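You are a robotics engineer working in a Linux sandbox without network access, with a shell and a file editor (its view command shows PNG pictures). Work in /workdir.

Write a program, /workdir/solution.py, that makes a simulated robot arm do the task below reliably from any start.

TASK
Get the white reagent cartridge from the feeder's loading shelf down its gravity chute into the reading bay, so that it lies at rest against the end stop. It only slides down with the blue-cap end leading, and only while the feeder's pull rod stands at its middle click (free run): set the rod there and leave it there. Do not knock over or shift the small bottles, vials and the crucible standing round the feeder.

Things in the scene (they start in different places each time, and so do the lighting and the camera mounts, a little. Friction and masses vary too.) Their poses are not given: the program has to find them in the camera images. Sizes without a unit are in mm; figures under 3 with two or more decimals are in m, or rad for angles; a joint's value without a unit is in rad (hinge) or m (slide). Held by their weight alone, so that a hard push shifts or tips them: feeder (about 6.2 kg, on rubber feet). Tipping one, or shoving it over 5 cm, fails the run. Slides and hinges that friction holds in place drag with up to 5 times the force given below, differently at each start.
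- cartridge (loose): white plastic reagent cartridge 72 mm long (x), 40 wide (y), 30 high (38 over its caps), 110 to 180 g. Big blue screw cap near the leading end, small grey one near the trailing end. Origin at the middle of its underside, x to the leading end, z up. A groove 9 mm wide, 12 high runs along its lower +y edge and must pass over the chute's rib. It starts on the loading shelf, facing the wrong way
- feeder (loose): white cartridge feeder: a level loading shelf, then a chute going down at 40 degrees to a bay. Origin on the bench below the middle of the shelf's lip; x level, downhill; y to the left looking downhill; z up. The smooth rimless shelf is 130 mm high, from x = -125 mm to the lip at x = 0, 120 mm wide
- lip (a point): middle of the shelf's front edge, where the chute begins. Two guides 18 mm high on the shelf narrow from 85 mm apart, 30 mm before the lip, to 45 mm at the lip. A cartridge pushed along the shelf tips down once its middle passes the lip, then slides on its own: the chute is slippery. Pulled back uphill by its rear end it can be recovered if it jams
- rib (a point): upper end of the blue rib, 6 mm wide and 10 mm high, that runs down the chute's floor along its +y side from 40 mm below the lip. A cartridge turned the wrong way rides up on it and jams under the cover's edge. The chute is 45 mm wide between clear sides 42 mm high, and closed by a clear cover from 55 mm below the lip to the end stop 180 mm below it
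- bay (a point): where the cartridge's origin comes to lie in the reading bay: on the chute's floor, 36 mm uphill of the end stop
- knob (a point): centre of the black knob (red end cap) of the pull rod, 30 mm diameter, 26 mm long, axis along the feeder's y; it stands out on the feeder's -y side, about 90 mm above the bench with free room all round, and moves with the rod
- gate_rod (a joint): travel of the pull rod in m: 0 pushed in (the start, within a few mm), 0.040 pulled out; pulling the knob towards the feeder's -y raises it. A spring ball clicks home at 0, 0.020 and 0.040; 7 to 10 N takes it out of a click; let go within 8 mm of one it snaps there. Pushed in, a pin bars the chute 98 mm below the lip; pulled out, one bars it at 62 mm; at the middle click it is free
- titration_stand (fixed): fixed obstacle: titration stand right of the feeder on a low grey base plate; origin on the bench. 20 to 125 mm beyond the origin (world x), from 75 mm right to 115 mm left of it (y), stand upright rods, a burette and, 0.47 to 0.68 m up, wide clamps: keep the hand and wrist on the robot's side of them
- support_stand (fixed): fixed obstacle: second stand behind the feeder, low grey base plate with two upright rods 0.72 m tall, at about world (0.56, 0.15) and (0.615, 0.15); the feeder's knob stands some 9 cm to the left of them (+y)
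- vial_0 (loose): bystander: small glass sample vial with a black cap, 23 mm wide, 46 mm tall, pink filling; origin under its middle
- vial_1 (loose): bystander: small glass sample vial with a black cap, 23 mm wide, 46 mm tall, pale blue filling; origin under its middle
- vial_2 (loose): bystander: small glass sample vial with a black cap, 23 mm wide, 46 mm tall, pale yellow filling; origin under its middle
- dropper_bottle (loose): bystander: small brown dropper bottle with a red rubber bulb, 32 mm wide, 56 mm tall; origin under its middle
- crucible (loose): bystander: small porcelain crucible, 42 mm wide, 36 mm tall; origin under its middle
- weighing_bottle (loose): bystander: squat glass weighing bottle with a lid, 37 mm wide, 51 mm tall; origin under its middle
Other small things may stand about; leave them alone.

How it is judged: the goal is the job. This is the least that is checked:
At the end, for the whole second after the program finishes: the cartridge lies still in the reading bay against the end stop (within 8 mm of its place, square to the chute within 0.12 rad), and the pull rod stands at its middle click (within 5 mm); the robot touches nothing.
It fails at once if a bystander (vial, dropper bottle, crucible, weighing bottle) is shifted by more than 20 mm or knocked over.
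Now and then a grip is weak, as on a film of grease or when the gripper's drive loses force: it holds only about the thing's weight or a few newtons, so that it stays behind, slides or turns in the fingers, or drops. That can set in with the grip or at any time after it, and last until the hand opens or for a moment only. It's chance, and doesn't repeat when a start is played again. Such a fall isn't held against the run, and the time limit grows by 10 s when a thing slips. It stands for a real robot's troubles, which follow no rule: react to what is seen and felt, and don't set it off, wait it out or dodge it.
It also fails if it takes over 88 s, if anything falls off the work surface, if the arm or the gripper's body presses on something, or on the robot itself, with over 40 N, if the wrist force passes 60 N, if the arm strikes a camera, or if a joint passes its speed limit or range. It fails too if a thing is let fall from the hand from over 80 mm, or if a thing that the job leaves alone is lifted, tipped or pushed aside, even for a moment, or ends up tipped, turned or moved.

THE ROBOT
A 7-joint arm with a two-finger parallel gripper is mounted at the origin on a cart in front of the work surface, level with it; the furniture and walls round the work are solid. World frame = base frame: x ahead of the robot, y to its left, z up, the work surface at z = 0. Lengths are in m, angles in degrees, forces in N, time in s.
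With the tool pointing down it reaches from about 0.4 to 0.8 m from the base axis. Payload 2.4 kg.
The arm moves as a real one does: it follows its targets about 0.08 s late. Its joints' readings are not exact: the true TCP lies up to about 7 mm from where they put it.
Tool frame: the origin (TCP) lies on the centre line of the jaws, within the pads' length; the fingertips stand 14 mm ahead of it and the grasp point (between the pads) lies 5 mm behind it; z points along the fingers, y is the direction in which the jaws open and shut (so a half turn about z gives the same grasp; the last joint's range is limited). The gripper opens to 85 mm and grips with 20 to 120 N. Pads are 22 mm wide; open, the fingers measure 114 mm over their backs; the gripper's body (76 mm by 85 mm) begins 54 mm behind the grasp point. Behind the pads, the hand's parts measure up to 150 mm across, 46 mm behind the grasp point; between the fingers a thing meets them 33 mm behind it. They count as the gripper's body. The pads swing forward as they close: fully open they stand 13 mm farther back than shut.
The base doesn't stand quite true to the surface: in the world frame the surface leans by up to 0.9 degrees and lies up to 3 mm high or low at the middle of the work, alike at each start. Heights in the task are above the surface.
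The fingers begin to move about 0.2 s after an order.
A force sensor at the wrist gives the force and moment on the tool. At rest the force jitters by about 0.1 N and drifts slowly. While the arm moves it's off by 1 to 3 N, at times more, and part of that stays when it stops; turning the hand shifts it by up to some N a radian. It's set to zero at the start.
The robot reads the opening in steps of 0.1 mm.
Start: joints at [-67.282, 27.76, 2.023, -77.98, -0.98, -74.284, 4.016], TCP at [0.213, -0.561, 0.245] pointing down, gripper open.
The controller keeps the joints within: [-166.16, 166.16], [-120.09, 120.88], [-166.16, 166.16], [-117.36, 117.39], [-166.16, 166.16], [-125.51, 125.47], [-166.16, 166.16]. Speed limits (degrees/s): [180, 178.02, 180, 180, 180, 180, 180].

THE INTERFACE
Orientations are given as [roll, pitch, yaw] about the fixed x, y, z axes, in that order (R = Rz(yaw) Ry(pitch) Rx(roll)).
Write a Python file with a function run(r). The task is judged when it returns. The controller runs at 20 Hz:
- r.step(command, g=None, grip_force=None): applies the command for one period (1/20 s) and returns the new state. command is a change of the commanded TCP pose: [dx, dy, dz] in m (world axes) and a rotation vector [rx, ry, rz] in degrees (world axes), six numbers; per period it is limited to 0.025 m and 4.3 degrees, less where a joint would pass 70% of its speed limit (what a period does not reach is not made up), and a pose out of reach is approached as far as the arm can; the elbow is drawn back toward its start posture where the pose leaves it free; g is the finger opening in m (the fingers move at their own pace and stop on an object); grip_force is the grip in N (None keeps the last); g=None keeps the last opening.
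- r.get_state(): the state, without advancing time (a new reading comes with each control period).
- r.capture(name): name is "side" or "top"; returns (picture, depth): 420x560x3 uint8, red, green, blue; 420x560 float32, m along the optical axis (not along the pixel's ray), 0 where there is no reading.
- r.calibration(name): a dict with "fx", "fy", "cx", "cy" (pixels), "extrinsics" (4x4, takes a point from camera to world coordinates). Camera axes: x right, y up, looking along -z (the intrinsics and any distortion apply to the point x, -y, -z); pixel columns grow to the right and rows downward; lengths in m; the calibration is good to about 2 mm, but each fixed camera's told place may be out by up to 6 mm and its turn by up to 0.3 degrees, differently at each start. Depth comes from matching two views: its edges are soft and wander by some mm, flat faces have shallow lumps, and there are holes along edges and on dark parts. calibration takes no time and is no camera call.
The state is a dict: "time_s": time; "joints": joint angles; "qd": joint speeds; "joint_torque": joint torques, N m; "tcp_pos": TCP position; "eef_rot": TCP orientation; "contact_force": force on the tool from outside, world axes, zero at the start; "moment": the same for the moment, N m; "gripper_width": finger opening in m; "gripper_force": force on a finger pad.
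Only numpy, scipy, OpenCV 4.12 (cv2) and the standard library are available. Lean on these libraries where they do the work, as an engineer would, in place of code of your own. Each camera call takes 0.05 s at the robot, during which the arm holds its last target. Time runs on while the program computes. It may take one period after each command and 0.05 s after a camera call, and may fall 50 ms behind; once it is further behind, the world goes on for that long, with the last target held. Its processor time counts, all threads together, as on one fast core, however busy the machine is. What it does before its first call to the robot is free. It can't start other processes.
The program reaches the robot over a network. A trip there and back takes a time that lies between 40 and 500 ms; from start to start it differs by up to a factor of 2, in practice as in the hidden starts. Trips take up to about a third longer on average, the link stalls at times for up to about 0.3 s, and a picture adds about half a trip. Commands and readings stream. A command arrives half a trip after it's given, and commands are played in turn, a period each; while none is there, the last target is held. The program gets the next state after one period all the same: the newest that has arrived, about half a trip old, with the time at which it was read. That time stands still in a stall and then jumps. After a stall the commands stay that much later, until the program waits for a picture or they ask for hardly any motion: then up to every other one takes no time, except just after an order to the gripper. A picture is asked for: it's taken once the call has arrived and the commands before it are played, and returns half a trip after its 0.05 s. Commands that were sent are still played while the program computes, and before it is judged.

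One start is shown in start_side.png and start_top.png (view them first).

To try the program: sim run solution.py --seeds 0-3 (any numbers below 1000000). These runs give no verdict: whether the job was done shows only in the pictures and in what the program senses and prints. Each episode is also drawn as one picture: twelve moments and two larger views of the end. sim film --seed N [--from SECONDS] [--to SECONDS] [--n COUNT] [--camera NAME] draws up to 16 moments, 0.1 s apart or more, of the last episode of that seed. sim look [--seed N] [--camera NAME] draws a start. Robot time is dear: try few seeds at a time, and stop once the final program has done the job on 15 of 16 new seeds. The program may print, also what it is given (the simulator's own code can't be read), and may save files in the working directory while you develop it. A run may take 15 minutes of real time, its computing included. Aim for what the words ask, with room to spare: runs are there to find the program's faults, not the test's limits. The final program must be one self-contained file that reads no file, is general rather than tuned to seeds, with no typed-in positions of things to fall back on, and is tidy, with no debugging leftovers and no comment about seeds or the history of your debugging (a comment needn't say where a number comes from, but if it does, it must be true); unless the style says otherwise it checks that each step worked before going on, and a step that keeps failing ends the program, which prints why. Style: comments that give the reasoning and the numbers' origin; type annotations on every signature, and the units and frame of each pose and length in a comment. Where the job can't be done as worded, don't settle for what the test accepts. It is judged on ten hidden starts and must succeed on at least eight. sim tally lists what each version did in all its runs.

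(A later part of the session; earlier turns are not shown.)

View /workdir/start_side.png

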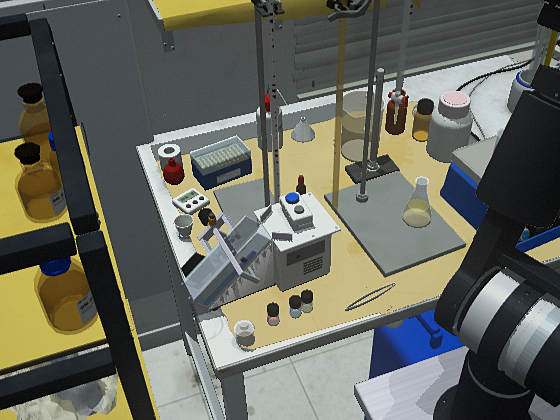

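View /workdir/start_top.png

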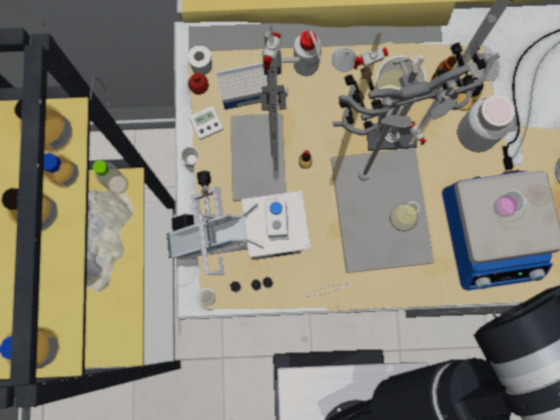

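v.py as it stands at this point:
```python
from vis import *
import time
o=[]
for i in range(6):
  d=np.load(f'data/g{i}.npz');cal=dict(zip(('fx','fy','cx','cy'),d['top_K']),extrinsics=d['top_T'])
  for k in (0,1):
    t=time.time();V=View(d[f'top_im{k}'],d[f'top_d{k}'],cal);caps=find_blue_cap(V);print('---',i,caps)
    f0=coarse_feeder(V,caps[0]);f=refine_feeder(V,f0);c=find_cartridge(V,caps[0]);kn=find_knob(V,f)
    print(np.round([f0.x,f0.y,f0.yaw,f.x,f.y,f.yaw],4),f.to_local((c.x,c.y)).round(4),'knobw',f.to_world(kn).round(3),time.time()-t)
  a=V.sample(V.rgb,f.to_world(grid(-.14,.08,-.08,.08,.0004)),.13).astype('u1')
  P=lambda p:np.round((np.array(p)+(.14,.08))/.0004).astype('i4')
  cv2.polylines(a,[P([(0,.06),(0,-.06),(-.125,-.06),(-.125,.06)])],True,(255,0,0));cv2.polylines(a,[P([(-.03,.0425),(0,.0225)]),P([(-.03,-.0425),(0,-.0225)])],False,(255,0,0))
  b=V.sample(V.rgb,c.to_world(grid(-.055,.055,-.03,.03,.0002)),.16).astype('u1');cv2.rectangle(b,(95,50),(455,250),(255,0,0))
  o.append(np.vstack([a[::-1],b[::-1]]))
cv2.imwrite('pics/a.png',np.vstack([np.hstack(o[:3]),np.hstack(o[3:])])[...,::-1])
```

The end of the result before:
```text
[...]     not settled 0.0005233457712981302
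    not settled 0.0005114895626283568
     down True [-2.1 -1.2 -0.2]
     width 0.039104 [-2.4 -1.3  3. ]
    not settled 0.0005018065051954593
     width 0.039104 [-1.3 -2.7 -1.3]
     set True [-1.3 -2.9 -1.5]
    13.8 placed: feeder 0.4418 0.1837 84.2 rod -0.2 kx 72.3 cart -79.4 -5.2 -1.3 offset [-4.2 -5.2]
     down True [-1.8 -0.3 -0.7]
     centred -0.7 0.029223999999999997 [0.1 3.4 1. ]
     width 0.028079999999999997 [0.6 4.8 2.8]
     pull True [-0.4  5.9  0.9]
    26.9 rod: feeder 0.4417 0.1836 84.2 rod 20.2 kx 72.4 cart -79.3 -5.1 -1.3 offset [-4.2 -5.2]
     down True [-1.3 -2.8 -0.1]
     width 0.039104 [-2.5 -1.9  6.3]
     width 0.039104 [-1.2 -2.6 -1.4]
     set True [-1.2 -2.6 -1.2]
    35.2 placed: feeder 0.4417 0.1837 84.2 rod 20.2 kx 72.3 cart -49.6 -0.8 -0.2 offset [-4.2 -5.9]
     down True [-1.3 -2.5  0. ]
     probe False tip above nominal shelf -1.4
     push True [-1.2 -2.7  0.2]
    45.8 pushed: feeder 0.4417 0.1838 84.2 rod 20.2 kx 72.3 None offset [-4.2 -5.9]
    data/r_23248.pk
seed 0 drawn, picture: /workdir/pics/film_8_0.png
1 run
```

View /workdir/pics/film_8_0.png

```bash
cd /workdir; cat > lg.py <<'E'
import pickle,sys,numpy as np
np.set_printoptions(suppress=True,linewidth=170,precision=1)
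s0,log,caps,cal=pickle.load(open(sys.argv[1],'rb'))
p=s0['tcp_pos'].copy()
for c,g,s in log:
    p=p+c[:3]
    if any(float(a)<=s['time_s']<=float(b) for a,b in zip(sys.argv[2::2],sys.argv[3::2])): print(f"{s['time_s']:.2f}",p*1e3,(s['tcp_pos']-p)*1e3,s['contact_force'],g if g is None else round(g,3),round(s['gripper_width']*1e3,1),round(s['gripper_force'],1),np.abs(s['qd']).max().round(1),s['joints'].round(0)[[2,3,6]])
E
python3 lg.py data/r_23248.pk 4 5.3 19 23.5 39 41
cat > v.py <<'E'
import pickle,sys,numpy as np,cv2
s0,log,caps,cal=pickle.load(open(sys.argv[1],'rb'))
o=[cv2.resize(c[2][0][140:320,150:330] if c[0]=='top' else c[2][0][160:340,160:340],None,fx=3.5,fy=3.5,interpolation=2) for c in caps]
while len(o)%3:o.append(o[0]*0)
cv2.imwrite('pics/a.png',np.vstack([np.hstack(o[i:i+3]) for i in range(0,len(o),3)])[...,::-1])
E
python3 v.py data/r_23248.pk
```

View /workdir/pics/a.png

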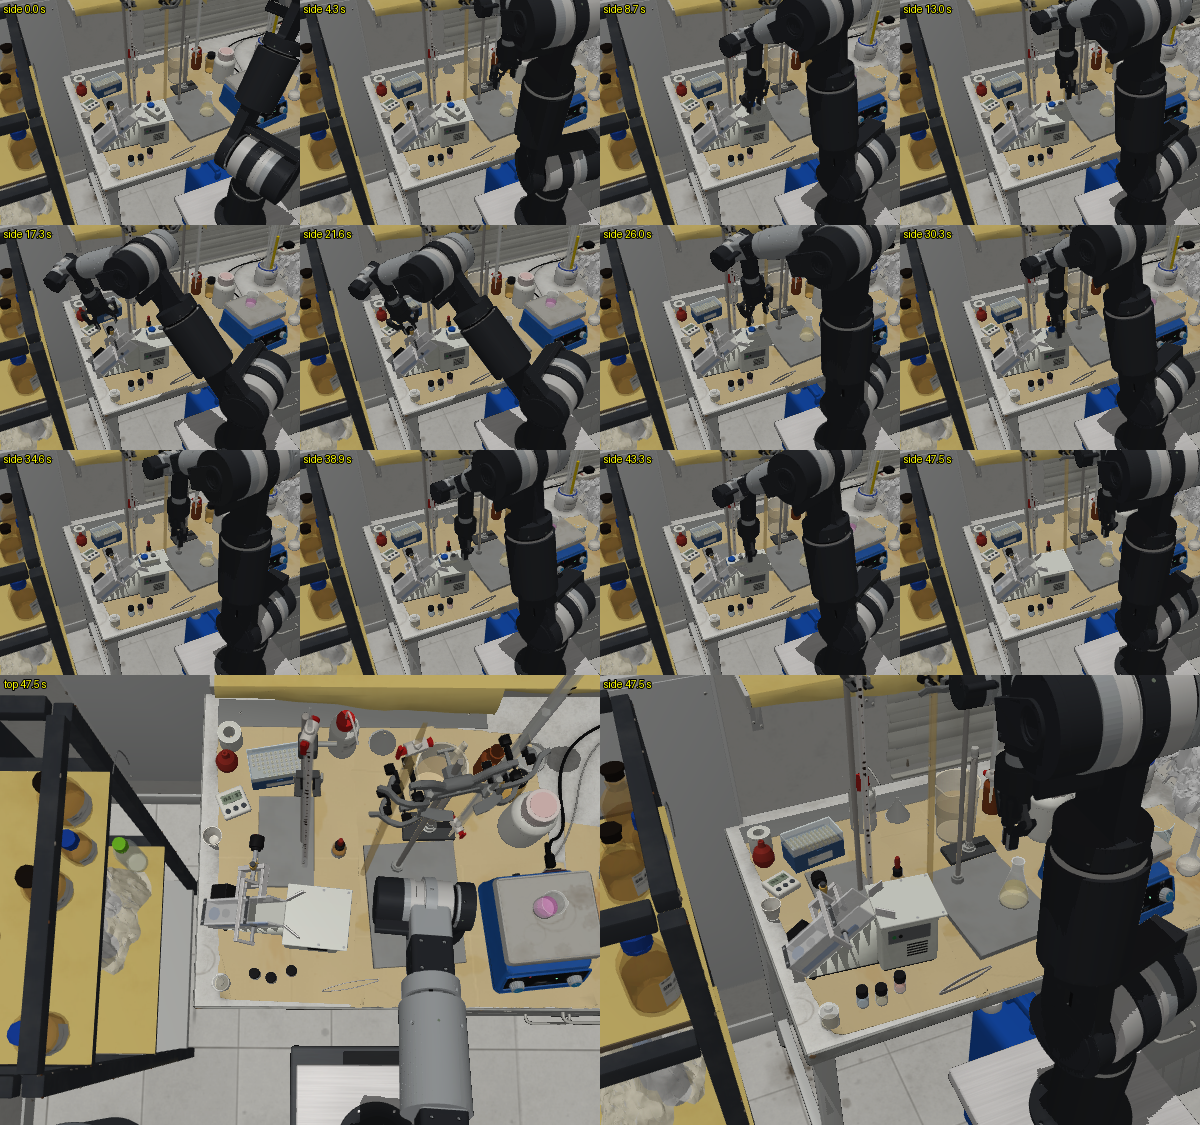

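```text
4.00 [380. -50. 250.] [ 0.2 -0.3  0.4] [-2.1 -1.2 -0.1] None 85.4 0.0 5.7 [   7. -113.  -27.]
4.05 [380.1 -49.8 249.9] [ 0.1 -0.6  0.4] [-2.  -1.3 -0.1] 0.062 85.4 0.0 5.6 [   7. -113.  -27.]
4.10 [380.3 -48.8 249.7] [-0.1 -1.6  0.7] [-2.  -1.4 -0.1] None 85.4 0.0 5.4 [   7. -113.  -27.]
4.15 [381.  -46.3 249. ] [-0.8 -4.   1.3] [-2.1 -1.2 -0. ] None 85.4 0.0 5.3 [   6. -113.  -27.]
4.20 [382.1 -41.8 247.8] [-1.9 -8.5  2.5] [-1.9 -1.4  0. ] None 85.4 0.0 5.6 [   6. -113.  -27.]
4.24 [383.9 -35.  246. ] [ -3.6 -15.    4.2] [-1.9 -1.7  0.3] None 85.4 0.0 6.2 [   6. -113.  -27.]
4.30 [386.1 -26.2 243.7] [ -5.8 -22.4   6.2] [-2.1 -2.   0.3] None 85.4 0.0 8.3 [   6. -113.  -27.]
4.35 [388.8 -15.9 240.9] [ -7.4 -29.8   8.3] [-2.2 -2.4 -0.4] None 82.0 0.0 13.0 [   6. -113.  -26.]
4.40 [391.7  -4.8 238. ] [ -8.6 -36.3  10.2] [-2.7 -2.   0.1] None 75.5 0.0 19.0 [   6. -113.  -25.]
4.45 [394.6   6.5 235. ] [ -9.2 -40.9  11.8] [-1.7 -1.9 -0.3] None 68.6 0.0 24.6 [   6. -113.  -24.]
4.50 [397.5  17.8 232. ] [ -9.5 -43.1  12.5] [-2.  -1.9 -0.4] None 62.6 0.0 29.0 [   6. -113.  -23.]
4.55 [400.4  29.1 229. ] [ -9.7 -43.7  12.7] [-1.3 -0.9 -0.6] None 62.0 0.0 31.5 [   7. -113.  -21.]
4.59 [403.3  40.5 226. ] [-10.3 -45.5  13.2] [-1.5 -1.5 -0.7] None 62.0 0.0 32.5 [   7. -113.  -20.]
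4.65 [406.2  51.8 223. ] [ -9.9 -43.3  12.5] [-1.3 -1.4 -0.2] None 62.0 0.0 32.6 [   8. -113.  -18.]
4.70 [409.2  63.1 220. ] [-10.5 -43.2  12. ] [-2.2 -2.1  0.1] None 62.0 0.0 32.6 [   8. -113.  -16.]
4.75 [412.1  74.4 217. ] [-11.1 -43.2  11.5] [-2.4 -2.1  0.4] None 62.0 0.0 32.1 [   9. -113.  -14.]
4.80 [414.9  85.5 213.9] [-11.2 -43.   11.5] [-2.2 -1.8 -0.5] None 62.0 0.0 31.9 [   9. -113.  -13.]
4.85 [417.6  95.8 210.3] [-10.8 -42.   12.1] [-1.8 -2.  -0.4] None 62.0 0.0 31.6 [  10. -113.  -11.]
4.89 [419.9 104.6 206.1] [-10.6 -41.4  13.9] [-1.7 -1.6  0.4] None 62.0 0.0 31.3 [  10. -112.  -10.]
4.94 [421.6 111.4 201.3] [ -9.4 -36.9  15.6] [-1.2 -1.2  0.7] None 62.0 0.0 30.4 [  11. -112.   -8.]
5.00 [422.8 115.9 196.5] [ -7.2 -28.6  16.7] [-1.2 -1.6  0.2] None 62.0 0.0 27.6 [  11. -112.   -6.]
5.04 [423.4 118.4 192.2] [ -5.5 -22.6  17.9] [-1.9 -1.3 -0.2] None 62.0 0.0 24.7 [  11. -111.   -5.]
5.10 [423.7 119.4 189. ] [ -3.1 -13.4  16.1] [-2.4 -0.4 -0.5] None 62.0 0.0 18.8 [  12. -111.   -4.]
5.15 [423.7 119.6 187. ] [-1.6 -7.2 13.3] [-2.7 -1.2 -0.7] None 62.0 0.0 13.8 [  12. -111.   -3.]
5.20 [423.7 119.6 186.2] [-0.4 -2.3  9.6] [-1.6 -1.1 -0.6] None 62.0 0.0 12.0 [  12. -111.   -3.]
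5.25 [423.7 119.6 186. ] [0.5 0.5 5.9] [-1.6 -1.3 -0.1] None 62.0 0.0 9.5 [  11. -111.   -2.]
5.30 [423.7 119.6 186. ] [0.5 1.  2.9] [-1.4 -1.  -0.6] None 62.0 0.0 7.4 [  11. -111.   -2.]
19.02 [568.3 247.7  90. ] [-0.4 -0.6  0.1] [-1.6 -0.7 -0.3] 0.049 56.9 0.0 0.4 [ -1. -76.  45.]
19.07 [568.3 247.7  90. ] [-0.4 -0.6  0.1] [-1.6 -0.6 -0.2] 0.048 55.2 0.0 0.5 [ -1. -76.  44.]
19.12 [568.3 247.7  90. ] [-0.4 -0.7  0.2] [-1.6 -0.7 -0.1] 0.047 54.1 0.0 0.4 [ -1. -76.  44.]
19.18 [568.3 247.7  90. ] [-0.4 -0.6  0.2] [-1.6 -0.4 -0.1] 0.046 53.1 0.0 0.6 [ -1. -76.  44.]
19.23 [568.3 247.7  90. ] [-0.3 -0.6  0.2] [-1.6 -0.5 -0. ] 0.045 52.1 0.0 0.4 [ -1. -76.  44.]
19.27 [568.3 247.7  90. ] [-0.2 -0.5  0.2] [-1.7 -0.5 -0.2] 0.044 51.1 0.0 0.4 [ -1. -76.  44.]
19.32 [568.3 247.7  90. ] [-0.1 -0.5  0.3] [-1.6 -0.5 -0.3] 0.043 50.1 0.0 0.4 [ -1. -76.  44.]
19.38 [568.3 247.7  90. ] [-0.1 -0.5  0.3] [-1.7 -0.5 -0.3] 0.042 49.1 0.0 0.5 [ -1. -76.  44.]
19.42 [568.3 247.7  90. ] [-0.1 -0.4  0.3] [-1.6 -0.6 -0.1] 0.041 48.2 0.0 0.4 [ -1. -76.  44.]
19.48 [568.3 247.7  90. ] [-0.  -0.4  0.3] [-1.7 -0.6 -0.4] 0.04 47.1 0.0 0.5 [ -1. -76.  44.]
19.52 [568.3 247.7  90. ] [ 0.  -0.4  0.3] [-1.5 -0.6 -0.2] 0.039 46.1 0.0 0.3 [ -1. -76.  44.]
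19.57 [568.3 247.7  90. ] [ 0.1 -0.4  0.3] [-1.5 -0.5 -0.2] 0.038 45.1 0.0 0.4 [ -1. -76.  44.]
19.62 [568.3 247.7  90. ] [ 0.1 -0.4  0.3] [-1.5 -0.5 -0.1] 0.037 44.2 0.0 0.3 [ -1. -76.  44.]
19.68 [568.3 247.7  90. ] [ 0.1 -0.4  0.3] [-1.6 -0.5 -0.2] 0.036 43.1 0.0 0.5 [ -1. -76.  44.]
19.73 [568.3 247.7  90. ] [ 0.1 -0.4  0.3] [-1.6 -0.5 -0.1] 0.035 42.1 0.0 0.3 [ -1. -76.  44.]
19.77 [568.3 247.7  90. ] [ 0.1 -0.4  0.3] [-1.6 -0.5 -0.1] 0.034 41.1 0.0 0.4 [ -1. -76.  44.]
19.82 [568.3 247.7  90. ] [ 0.1 -0.4  0.3] [-1.6 -0.5 -0.2] 0.033 40.1 0.0 0.3 [ -1. -76.  44.]
19.88 [568.3 247.7  90. ] [ 0.1 -0.4  0.3] [-1.6 -0.5 -0.1] 0.032 39.1 0.0 0.3 [ -1. -76.  44.]
19.93 [568.3 247.7  90. ] [ 0.1 -0.4  0.3] [-1.5 -0.5 -0.1] 0.031 38.1 0.0 0.3 [ -1. -76.  44.]
19.97 [568.3 247.7  90. ] [ 0.1 -0.4  0.4] [-1.5 -0.6 -0.1] 0.03 37.2 0.0 0.3 [ -1. -76.  44.]
20.02 [568.3 247.7  90. ] [ 0.1 -0.4  0.4] [-1.6 -0.5 -0.1] 0.029 36.1 0.0 0.4 [ -1. -76.  44.]
20.07 [568.3 247.7  90. ] [ 0.1 -0.4  0.4] [-1.5 -0.5 -0.1] 0.028 35.2 0.0 0.3 [ -1. -76.  44.]
20.12 [568.3 247.7  90. ] [ 0.1 -0.4  0.4] [-1.6 -0.5 -0.1] 0.027 34.1 0.0 0.3 [ -1. -76.  44.]
20.18 [568.3 247.7  90. ] [ 0.1 -0.4  0.4] [-1.4 -0.5 -0. ] 0.024 33.1 0.0 0.2 [ -1. -76.  44.]
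20.23 [568.3 247.7  90. ] [ 0.1 -0.1  0.3] [-1.9  0.5 -0.3] 0.024 32.1 0.4 1.0 [ -1. -76.  44.]
20.27 [568.3 247.7  90. ] [0.1 0.3 0.3] [-1.2  1.5 -0.4] 0.024 31.2 1.1 0.7 [ -1. -76.  44.]
20.32 [568.3 247.8  90. ] [0.2 0.8 0.2] [-1.1  2.  -0.8] 0.024 30.2 1.1 0.5 [ -1. -76.  44.]
20.38 [568.3 247.9  90. ] [0.2 0.8 0.3] [-1.   1.5  0.1] 0.024 29.3 16.2 0.3 [ -1. -76.  44.]
20.42 [568.3 247.9  89.9] [0.2 0.7 0.4] [-1.6  2.3 -0.3] 0.024 29.2 20.7 0.3 [ -1. -76.  44.]
20.48 [568.3 248.   89.9] [0.2 0.6 0.4] [-1.3  2.4 -0.3] 0.024 29.2 20.7 0.4 [ -1. -76.  44.]
20.52 [568.3 248.1  89.9] [0.1 0.5 0.5] [-1.3  2.9 -0.1] 0.024 29.2 20.8 0.3 [ -1. -76.  44.]
20.57 [568.3 248.3  89.8] [0.2 0.3 0.5] [-1.4  2.8  0. ] 0.024 29.2 20.8 0.3 [ -1. -76.  44.]
20.62 [568.3 248.4  89.8] [0.2 0.2 0.5] [-1.7  3.1  0.3] 0.024 29.2 20.8 0.2 [ -1. -76.  44.]
20.68 [568.3 248.4  89.8] [0.2 0.1 0.4] [-1.7  3.2  0.5] 0.015 29.2 20.9 0.3 [ -1. -76.  44.]
20.73 [568.3 248.4  89.8] [0.2 0.1 0.4] [-1.8  3.4  0.5] None 29.2 20.9 0.3 [ -1. -76.  44.]
20.77 [568.3 248.4  89.8] [0.2 0.1 0.4] [-1.8  3.2  0.6] None 29.2 20.9 0.5 [ -1. -76.  44.]
20.82 [568.3 248.4  89.8] [0.3 0.2 0.5] [-2.5  3.4  2. ] None 28.1 61.6 0.4 [ -1. -76.  44.]
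20.87 [568.3 248.4  89.8] [0.2 0.2 0.5] [-1.9  3.4  1.7] None 28.1 61.6 0.3 [ -1. -76.  44.]
20.93 [568.3 248.4  89.8] [0.2 0.2 0.5] [-1.8  3.8  1.8] None 28.1 61.6 0.3 [ -1. -76.  44.]
20.97 [568.3 248.4  89.8] [0.2 0.2 0.5] [-1.6  3.9  1.8] None 28.1 61.6 0.3 [ -1. -76.  44.]
21.02 [568.3 248.4  89.8] [0.2 0.2 0.5] [-1.6  4.2  1.9] None 28.1 61.6 0.2 [ -1. -76.  44.]
21.07 [568.3 248.4  89.8] [0.2 0.2 0.5] [-1.4  4.4  2. ] None 28.1 61.6 0.3 [ -1. -76.  44.]
21.12 [568.3 248.4  89.8] [0.2 0.2 0.5] [-1.4  4.5  2.1] None 28.1 61.6 0.2 [ -1. -76.  44.]
21.18 [568.3 248.4  89.8] [0.2 0.2 0.5] [-1.4  4.6  2.2] None 28.1 61.6 0.2 [ -1. -76.  44.]
21.23 [568.3 248.4  89.8] [0.2 0.2 0.5] [-1.3  4.5  2.1] None 28.1 61.6 0.2 [ -1. -76.  44.]
21.27 [569.3 248.3  89.8] [-0.7  0.3  0.5] [-1.3  4.7  2.2] None 28.1 61.6 0.3 [ -1. -76.  44.]
21.32 [570.2 248.2  89.8] [-1.7  0.4  0.5] [-1.2  4.5  2. ] None 28.1 61.6 0.3 [ -1. -76.  44.]
21.38 [571.2 248.1  89.8] [-2.6  0.5  0.5] [-1.3  4.6  2.2] None 28.1 61.6 0.2 [ -1. -76.  44.]
21.43 [572.2 248.   89.8] [-3.6  0.6  0.5] [-1.5  4.6  2.1] None 28.1 61.6 0.3 [ -1. -76.  44.]
21.48 [573.1 247.9  89.8] [-4.5  0.7  0.5] [-2.8  3.9  1.6] None 28.1 61.6 1.9 [ -1. -75.  44.]
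21.52 [574.1 247.8  89.8] [-5.4  0.8  0.4] [-4.9  3.5  1.3] None 28.1 61.5 3.0 [ -1. -75.  44.]
21.57 [575.  247.8  89.8] [-6.1  0.9  0.2] [-7.5  4.1  1.8] None 28.1 61.6 3.1 [ -1. -75.  44.]
21.62 [576.  247.7  89.8] [-6.8  0.9 -0. ] [-9.3  4.4  2.2] None 28.1 61.6 3.1 [ -1. -75.  44.]
21.68 [576.9 247.6  89.8] [-7.4  0.9 -0.2] [-10.9   4.9   1.7] None 28.1 61.6 3.0 [ -1. -75.  44.]
21.73 [576.9 247.6  89.8] [-7.   0.8 -0.4] [-12.6   5.4   1.6] None 28.1 61.6 2.9 [ -1. -75.  44.]
21.77 [576.9 247.6  89.8] [-6.6  0.8 -0.7] [-13.2   5.2   0.4] None 28.1 61.5 2.9 [ -1. -75.  44.]
21.82 [577.9 247.5  89.8] [-7.   0.9 -0.9] [-13.5   4.7   0.4] None 28.1 61.5 3.0 [ -1. -74.  44.]
21.88 [577.9 247.5  89.8] [-6.4  0.8 -1.1] [-14.1   4.5   0.1] None 28.1 61.4 3.1 [ -1. -74.  44.]
21.93 [578.8 247.4  89.8] [-6.8  0.9 -1.2] [-13.9   4.6   0.7] None 28.1 61.5 1.6 [ -1. -74.  44.]
21.98 [579.8 247.3  89.8] [-7.3  0.9 -1.3] [-14.3   5.    0.4] None 28.1 61.5 1.9 [ -1. -74.  44.]
22.02 [579.8 247.3  89.8] [-6.8  0.9 -1.3] [-14.3   4.8   0.4] None 28.1 61.5 1.2 [ -1. -74.  44.]
22.07 [579.8 247.3  89.8] [-6.5  0.8 -1.3] [-14.7   4.5   0.3] None 28.1 61.4 2.1 [ -1. -74.  44.]
22.12 [580.8 247.2  89.8] [-6.9  0.9 -1.3] [-15.1   4.2  -0.1] None 28.1 61.4 2.9 [ -1. -74.  44.]
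22.15 [580.8 247.2  89.8] [-6.6  0.9 -1.3] [-15.1   4.2  -0.5] None 28.1 61.4 2.3 [ -1. -74.  44.]
22.15 [581.7 247.1  89.8] [-7.5  1.  -1.3] [-15.1   4.2  -0.5] None 28.1 61.4 2.3 [ -1. -74.  44.]
22.15 [581.7 247.1  89.8] [-7.5  1.  -1.3] [-15.1   4.2  -0.5] None 28.1 61.4 2.3 [ -1. -74.  44.]
22.15 [581.7 247.1  89.8] [-7.5  1.  -1.3] [-15.1   4.2  -0.5] None 28.1 61.4 2.3 [ -1. -74.  44.]
22.38 [581.7 247.1  89.8] [-6.2  0.8 -1.5] [-14.2   4.5   0.4] None 28.1 61.5 0.3 [ -1. -74.  43.]
22.43 [582.7 247.   89.8] [-7.1  0.9 -1.4] [-14.1   4.4   0.5] None 28.1 61.5 0.2 [ -1. -73.  43.]
22.48 [582.7 247.   89.8] [-7.   0.9 -1.4] [-14.9   4.6  -0.2] None 28.1 61.4 1.1 [ -1. -73.  43.]
22.52 [582.7 247.   89.8] [-6.6  0.9 -1.4] [-15.2   4.7  -0.5] None 28.1 61.4 1.5 [ -1. -73.  43.]
22.57 [583.6 246.9  89.8] [-7.2  0.9 -1.4] [-15.2   4.5  -0.4] None 28.1 61.4 2.0 [ -1. -73.  43.]
22.62 [583.6 246.9  89.8] [-6.7  0.9 -1.5] [-15.2   3.8  -0.3] None 28.1 61.4 1.6 [ -1. -73.  43.]
22.68 [584.6 246.8  89.8] [-7.2  1.  -1.5] [-14.    3.7   0.3] None 28.1 61.5 0.6 [ -1. -73.  43.]
22.72 [584.6 246.8  89.8] [-6.9  1.  -1.5] [-12.6   3.4   0.8] None 28.1 61.5 1.6 [ -1. -73.  43.]
22.77 [584.6 246.8  89.8] [-4.2  0.7 -0.4] [-3.   2.1  5.5] None 28.1 61.8 4.0 [ -1. -73.  43.]
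22.82 [585.5 246.7  89.8] [-3.3  0.7  0.4] [-2.1  2.6 -0.6] None 28.1 61.2 2.6 [ -1. -73.  43.]
22.88 [586.5 246.6  89.8] [-3.2  0.6  0.4] [-4.1  5.  -0.2] None 28.1 61.5 1.7 [ -1. -73.  43.]
22.93 [587.4 246.5  89.8] [-3.5  0.6  0.2] [-1.5  5.2  1.9] None 28.1 61.7 1.4 [ -1. -73.  43.]
22.98 [588.4 246.4  89.8] [-3.7  0.6  0.3] [-0.9  5.4  1. ] None 28.1 61.6 1.8 [ -1. -73.  43.]
23.02 [588.4 246.4  89.8] [-2.7  0.5  0.5] [-0.7  5.   0.3] None 28.1 61.5 3.3 [ -1. -72.  43.]
23.07 [588.4 246.4  89.8] [-1.3  0.4  0.5] [0.2 4.1 0.7] None 28.1 61.6 3.7 [ -1. -72.  43.]
23.12 [588.4 246.4  89.8] [-0.2  0.3  0.5] [-2.2  5.5  0.1] None 28.1 61.5 3.3 [ -1. -72.  43.]
23.18 [588.4 246.4  89.8] [0.1 0.3 0.3] [-3.   5.3  1. ] 0.056 28.1 61.6 1.8 [ -1. -72.  43.]
23.22 [588.4 246.4  89.8] [0.2 0.2 0.1] [-2.9  5.3  1.8] None 28.1 61.7 0.6 [ -1. -72.  43.]
23.27 [588.4 246.4  89.8] [0.2 0.2 0.1] [-3.   5.3  1.8] None 28.1 61.7 0.1 [ -1. -72.  43.]
23.32 [588.4 246.4  89.8] [0.2 0.2 0.1] [-2.9  5.3  1.9] None 28.1 61.7 0.2 [ -1. -72.  43.]
23.38 [588.4 246.4  89.8] [0.2 0.2 0.1] [-2.8  5.4  1.8] None 28.1 61.7 0.1 [ -1. -72.  43.]
23.43 [588.4 246.4  89.8] [0.2 0.2 0.1] [-2.7  5.3  1.9] None 28.1 61.7 0.1 [ -1. -72.  43.]
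23.48 [588.4 246.4  89.8] [0.1 0.2 0.1] [-3.5  4.1 -1. ] None 29.5 14.3 0.5 [ -1. -72.  43.]
39.01 [425.3  80.5 148.4] [ 0.1 -0.4  1.5] [-1.1 -2.7  0.3] None 10.0 0.0 0.9 [  -8. -111.  -72.]
39.06 [425.3  80.5 148.1] [ 0.1 -0.4  1.5] [-1.2 -2.6  0.2] None 10.0 0.0 1.0 [  -8. -111.  -72.]
39.11 [425.3  80.5 147.8] [ 0.1 -0.4  1.5] [-1.3 -2.4  0.1] None 10.0 0.0 0.9 [  -8. -111.  -72.]
39.16 [425.3  80.5 147.5] [ 0.1 -0.4  1.5] [-1.3 -2.5  0.2] None 10.0 0.0 0.9 [  -8. -111.  -72.]
39.20 [425.3  80.5 147.2] [ 0.1 -0.4  1.5] [-1.4 -2.5  0.1] None 10.0 0.0 0.9 [  -8. -111.  -72.]
39.25 [425.3  80.5 146.9] [ 0.1 -0.4  1.5] [-1.4 -2.5  0.2] None 10.0 0.0 0.8 [  -8. -111.  -72.]
39.31 [425.3  80.5 146.6] [ 0.1 -0.4  1.4] [-1.3 -2.6  0.1] None 10.0 0.0 0.9 [  -8. -111.  -72.]
39.35 [425.3  80.5 146.3] [ 0.1 -0.4  1.5] [-1.4 -2.5  0.2] None 10.0 0.0 1.0 [  -8. -111.  -72.]
39.41 [425.3  80.5 146. ] [ 0.1 -0.4  1.5] [-1.2 -2.7  0.2] None 10.0 0.0 0.8 [  -8. -111.  -72.]
39.46 [425.3  80.5 145.7] [ 0.1 -0.4  1.5] [-1.3 -2.5  0.4] None 10.0 0.0 1.0 [  -8. -111.  -72.]
39.51 [425.3  80.5 145.4] [ 0.1 -0.4  1.5] [-1.3 -2.7  0.1] None 10.0 0.0 0.9 [  -8. -111.  -72.]
39.55 [425.3  80.5 145.1] [ 0.1 -0.3  1.5] [-1.2 -2.6  0.1] None 10.0 0.0 0.8 [  -8. -111.  -72.]
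39.61 [425.3  80.5 144.8] [ 0.1 -0.2  1.4] [-1.1 -2.4  0.3] None 10.0 0.0 0.8 [  -8. -111.  -72.]
39.66 [425.3  80.5 144.5] [ 0.1 -0.2  1.4] [-1.2 -2.5  0.3] None 10.0 0.0 0.8 [  -8. -111.  -72.]
39.71 [425.3  80.5 144.2] [ 0.1 -0.2  1.4] [-1.1 -2.7  0.2] None 10.0 0.0 0.9 [  -8. -111.  -72.]
39.75 [425.3  80.5 143.9] [ 0.1 -0.2  1.5] [-1.2 -2.7  0.3] None 10.0 0.0 0.9 [  -8. -111.  -72.]
39.81 [425.3  80.5 143.6] [ 0.1 -0.2  1.4] [-1.4 -2.8  0.2] None 10.0 0.0 1.0 [  -8. -111.  -72.]
39.86 [425.3  80.5 143.3] [ 0.1 -0.2  1.4] [-1.2 -2.6  0.3] None 10.0 0.0 0.9 [  -8. -111.  -72.]
39.90 [425.3  80.5 143. ] [ 0.1 -0.2  1.5] [-1.1 -2.6  0.3] None 10.0 0.0 1.0 [  -8. -111.  -72.]
39.96 [425.3  80.5 142.7] [ 0.1 -0.2  1.4] [-1.3 -2.5  0.2] None 10.0 0.0 0.9 [  -8. -112.  -72.]
40.01 [425.3  80.5 142.4] [ 0.1 -0.2  1.4] [-1.3 -2.6  0.2] None 10.0 0.0 1.0 [  -8. -112.  -72.]
40.06 [425.3  80.5 142.1] [ 0.1 -0.2  1.4] [-1.3 -2.5  0.1] None 10.0 0.0 1.0 [  -8. -112.  -72.]
40.11 [425.3  80.5 141.8] [ 0.1 -0.2  1.4] [-1.3 -2.7  0.2] None 10.0 0.0 0.8 [  -8. -112.  -72.]
40.16 [425.3  80.5 141.5] [ 0.1 -0.2  1.4] [-1.3 -2.7  0.1] None 10.0 0.0 0.8 [  -8. -112.  -72.]
40.21 [425.3  80.5 141.2] [ 0.1 -0.2  1.4] [-1.3 -2.6  1.2] None 10.0 0.6 0.7 [  -8. -112.  -72.]
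40.26 [425.3  80.5 140.9] [ 0.1 -0.3  1.6] [-2.2 -2.7  7.3] None 10.0 3.6 0.3 [  -8. -112.  -72.]
40.30 [425.4  80.2 142.6] [ 0. -0. -0.] [-2.8 -2.9  9. ] None 10.0 4.4 0.2 [  -8. -112.  -72.]
40.36 [425.4  80.2 142.6] [ 0.1 -0.  -0.1] [-3.5 -3.1 11.8] None 10.0 5.8 0.1 [  -8. -112.  -72.]
40.40 [425.4  80.2 142.7] [ 0.1 -0.  -0.2] [-3.9 -3.1 14. ] None 10.0 6.9 0.2 [  -8. -112.  -72.]
40.46 [425.4  80.2 143. ] [ 0.1 -0.  -0.6] [-3.8 -2.4 13.7] None 10.0 6.7 0.2 [  -8. -112.  -72.]
40.50 [425.4  80.3 143.6] [ 0.1 -0.1 -1.1] [-3.1 -1.9 10.8] None 10.0 5.3 0.1 [  -8. -112.  -72.]
40.55 [425.4  80.3 144.5] [ 0.1 -0.1 -2. ] [-2.6 -1.6 10.2] None 10.0 5.0 0.1 [  -8. -112.  -72.]
40.60 [425.4  80.3 145.6] [ 0.  -0.1 -3.1] [-2.1 -1.1  9.6] None 10.0 4.7 0.3 [  -8. -112.  -72.]
40.66 [425.4  80.3 146.9] [-0.  -0.1 -4.3] [-0.6 -1.   3.9] None 10.0 1.8 0.4 [  -8. -112.  -72.]
40.71 [425.4  80.4 148.3] [-0.5 -0.3 -5.5] [-1.1 -3.1  0.2] None 10.0 0.0 3.5 [  -8. -112.  -72.]
40.76 [425.4  80.4 149.7] [-1.1 -0.5 -6.4] [-1.3 -2.8  0. ] None 10.0 0.0 3.9 [  -8. -112.  -72.]
40.81 [425.3  80.4 151. ] [-1.2 -0.4 -6.5] [-1.3 -2.9 -0.1] None 10.0 0.0 3.9 [  -8. -112.  -72.]
40.86 [425.3  80.4 152.1] [-0.9 -0.3 -6. ] [-1.4 -2.7  0.1] None 10.0 0.0 4.2 [  -8. -111.  -72.]
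40.91 [425.3  80.5 153. ] [-0.6 -0.1 -5. ] [-1.2 -2.6 -0. ] None 10.0 0.0 4.3 [  -8. -111.  -72.]
40.96 [425.3  80.5 153.5] [-0.2 -0.2 -3.8] [-1.1 -3.   0.2] None 10.0 0.0 4.2 [  -8. -111.  -72.]
```

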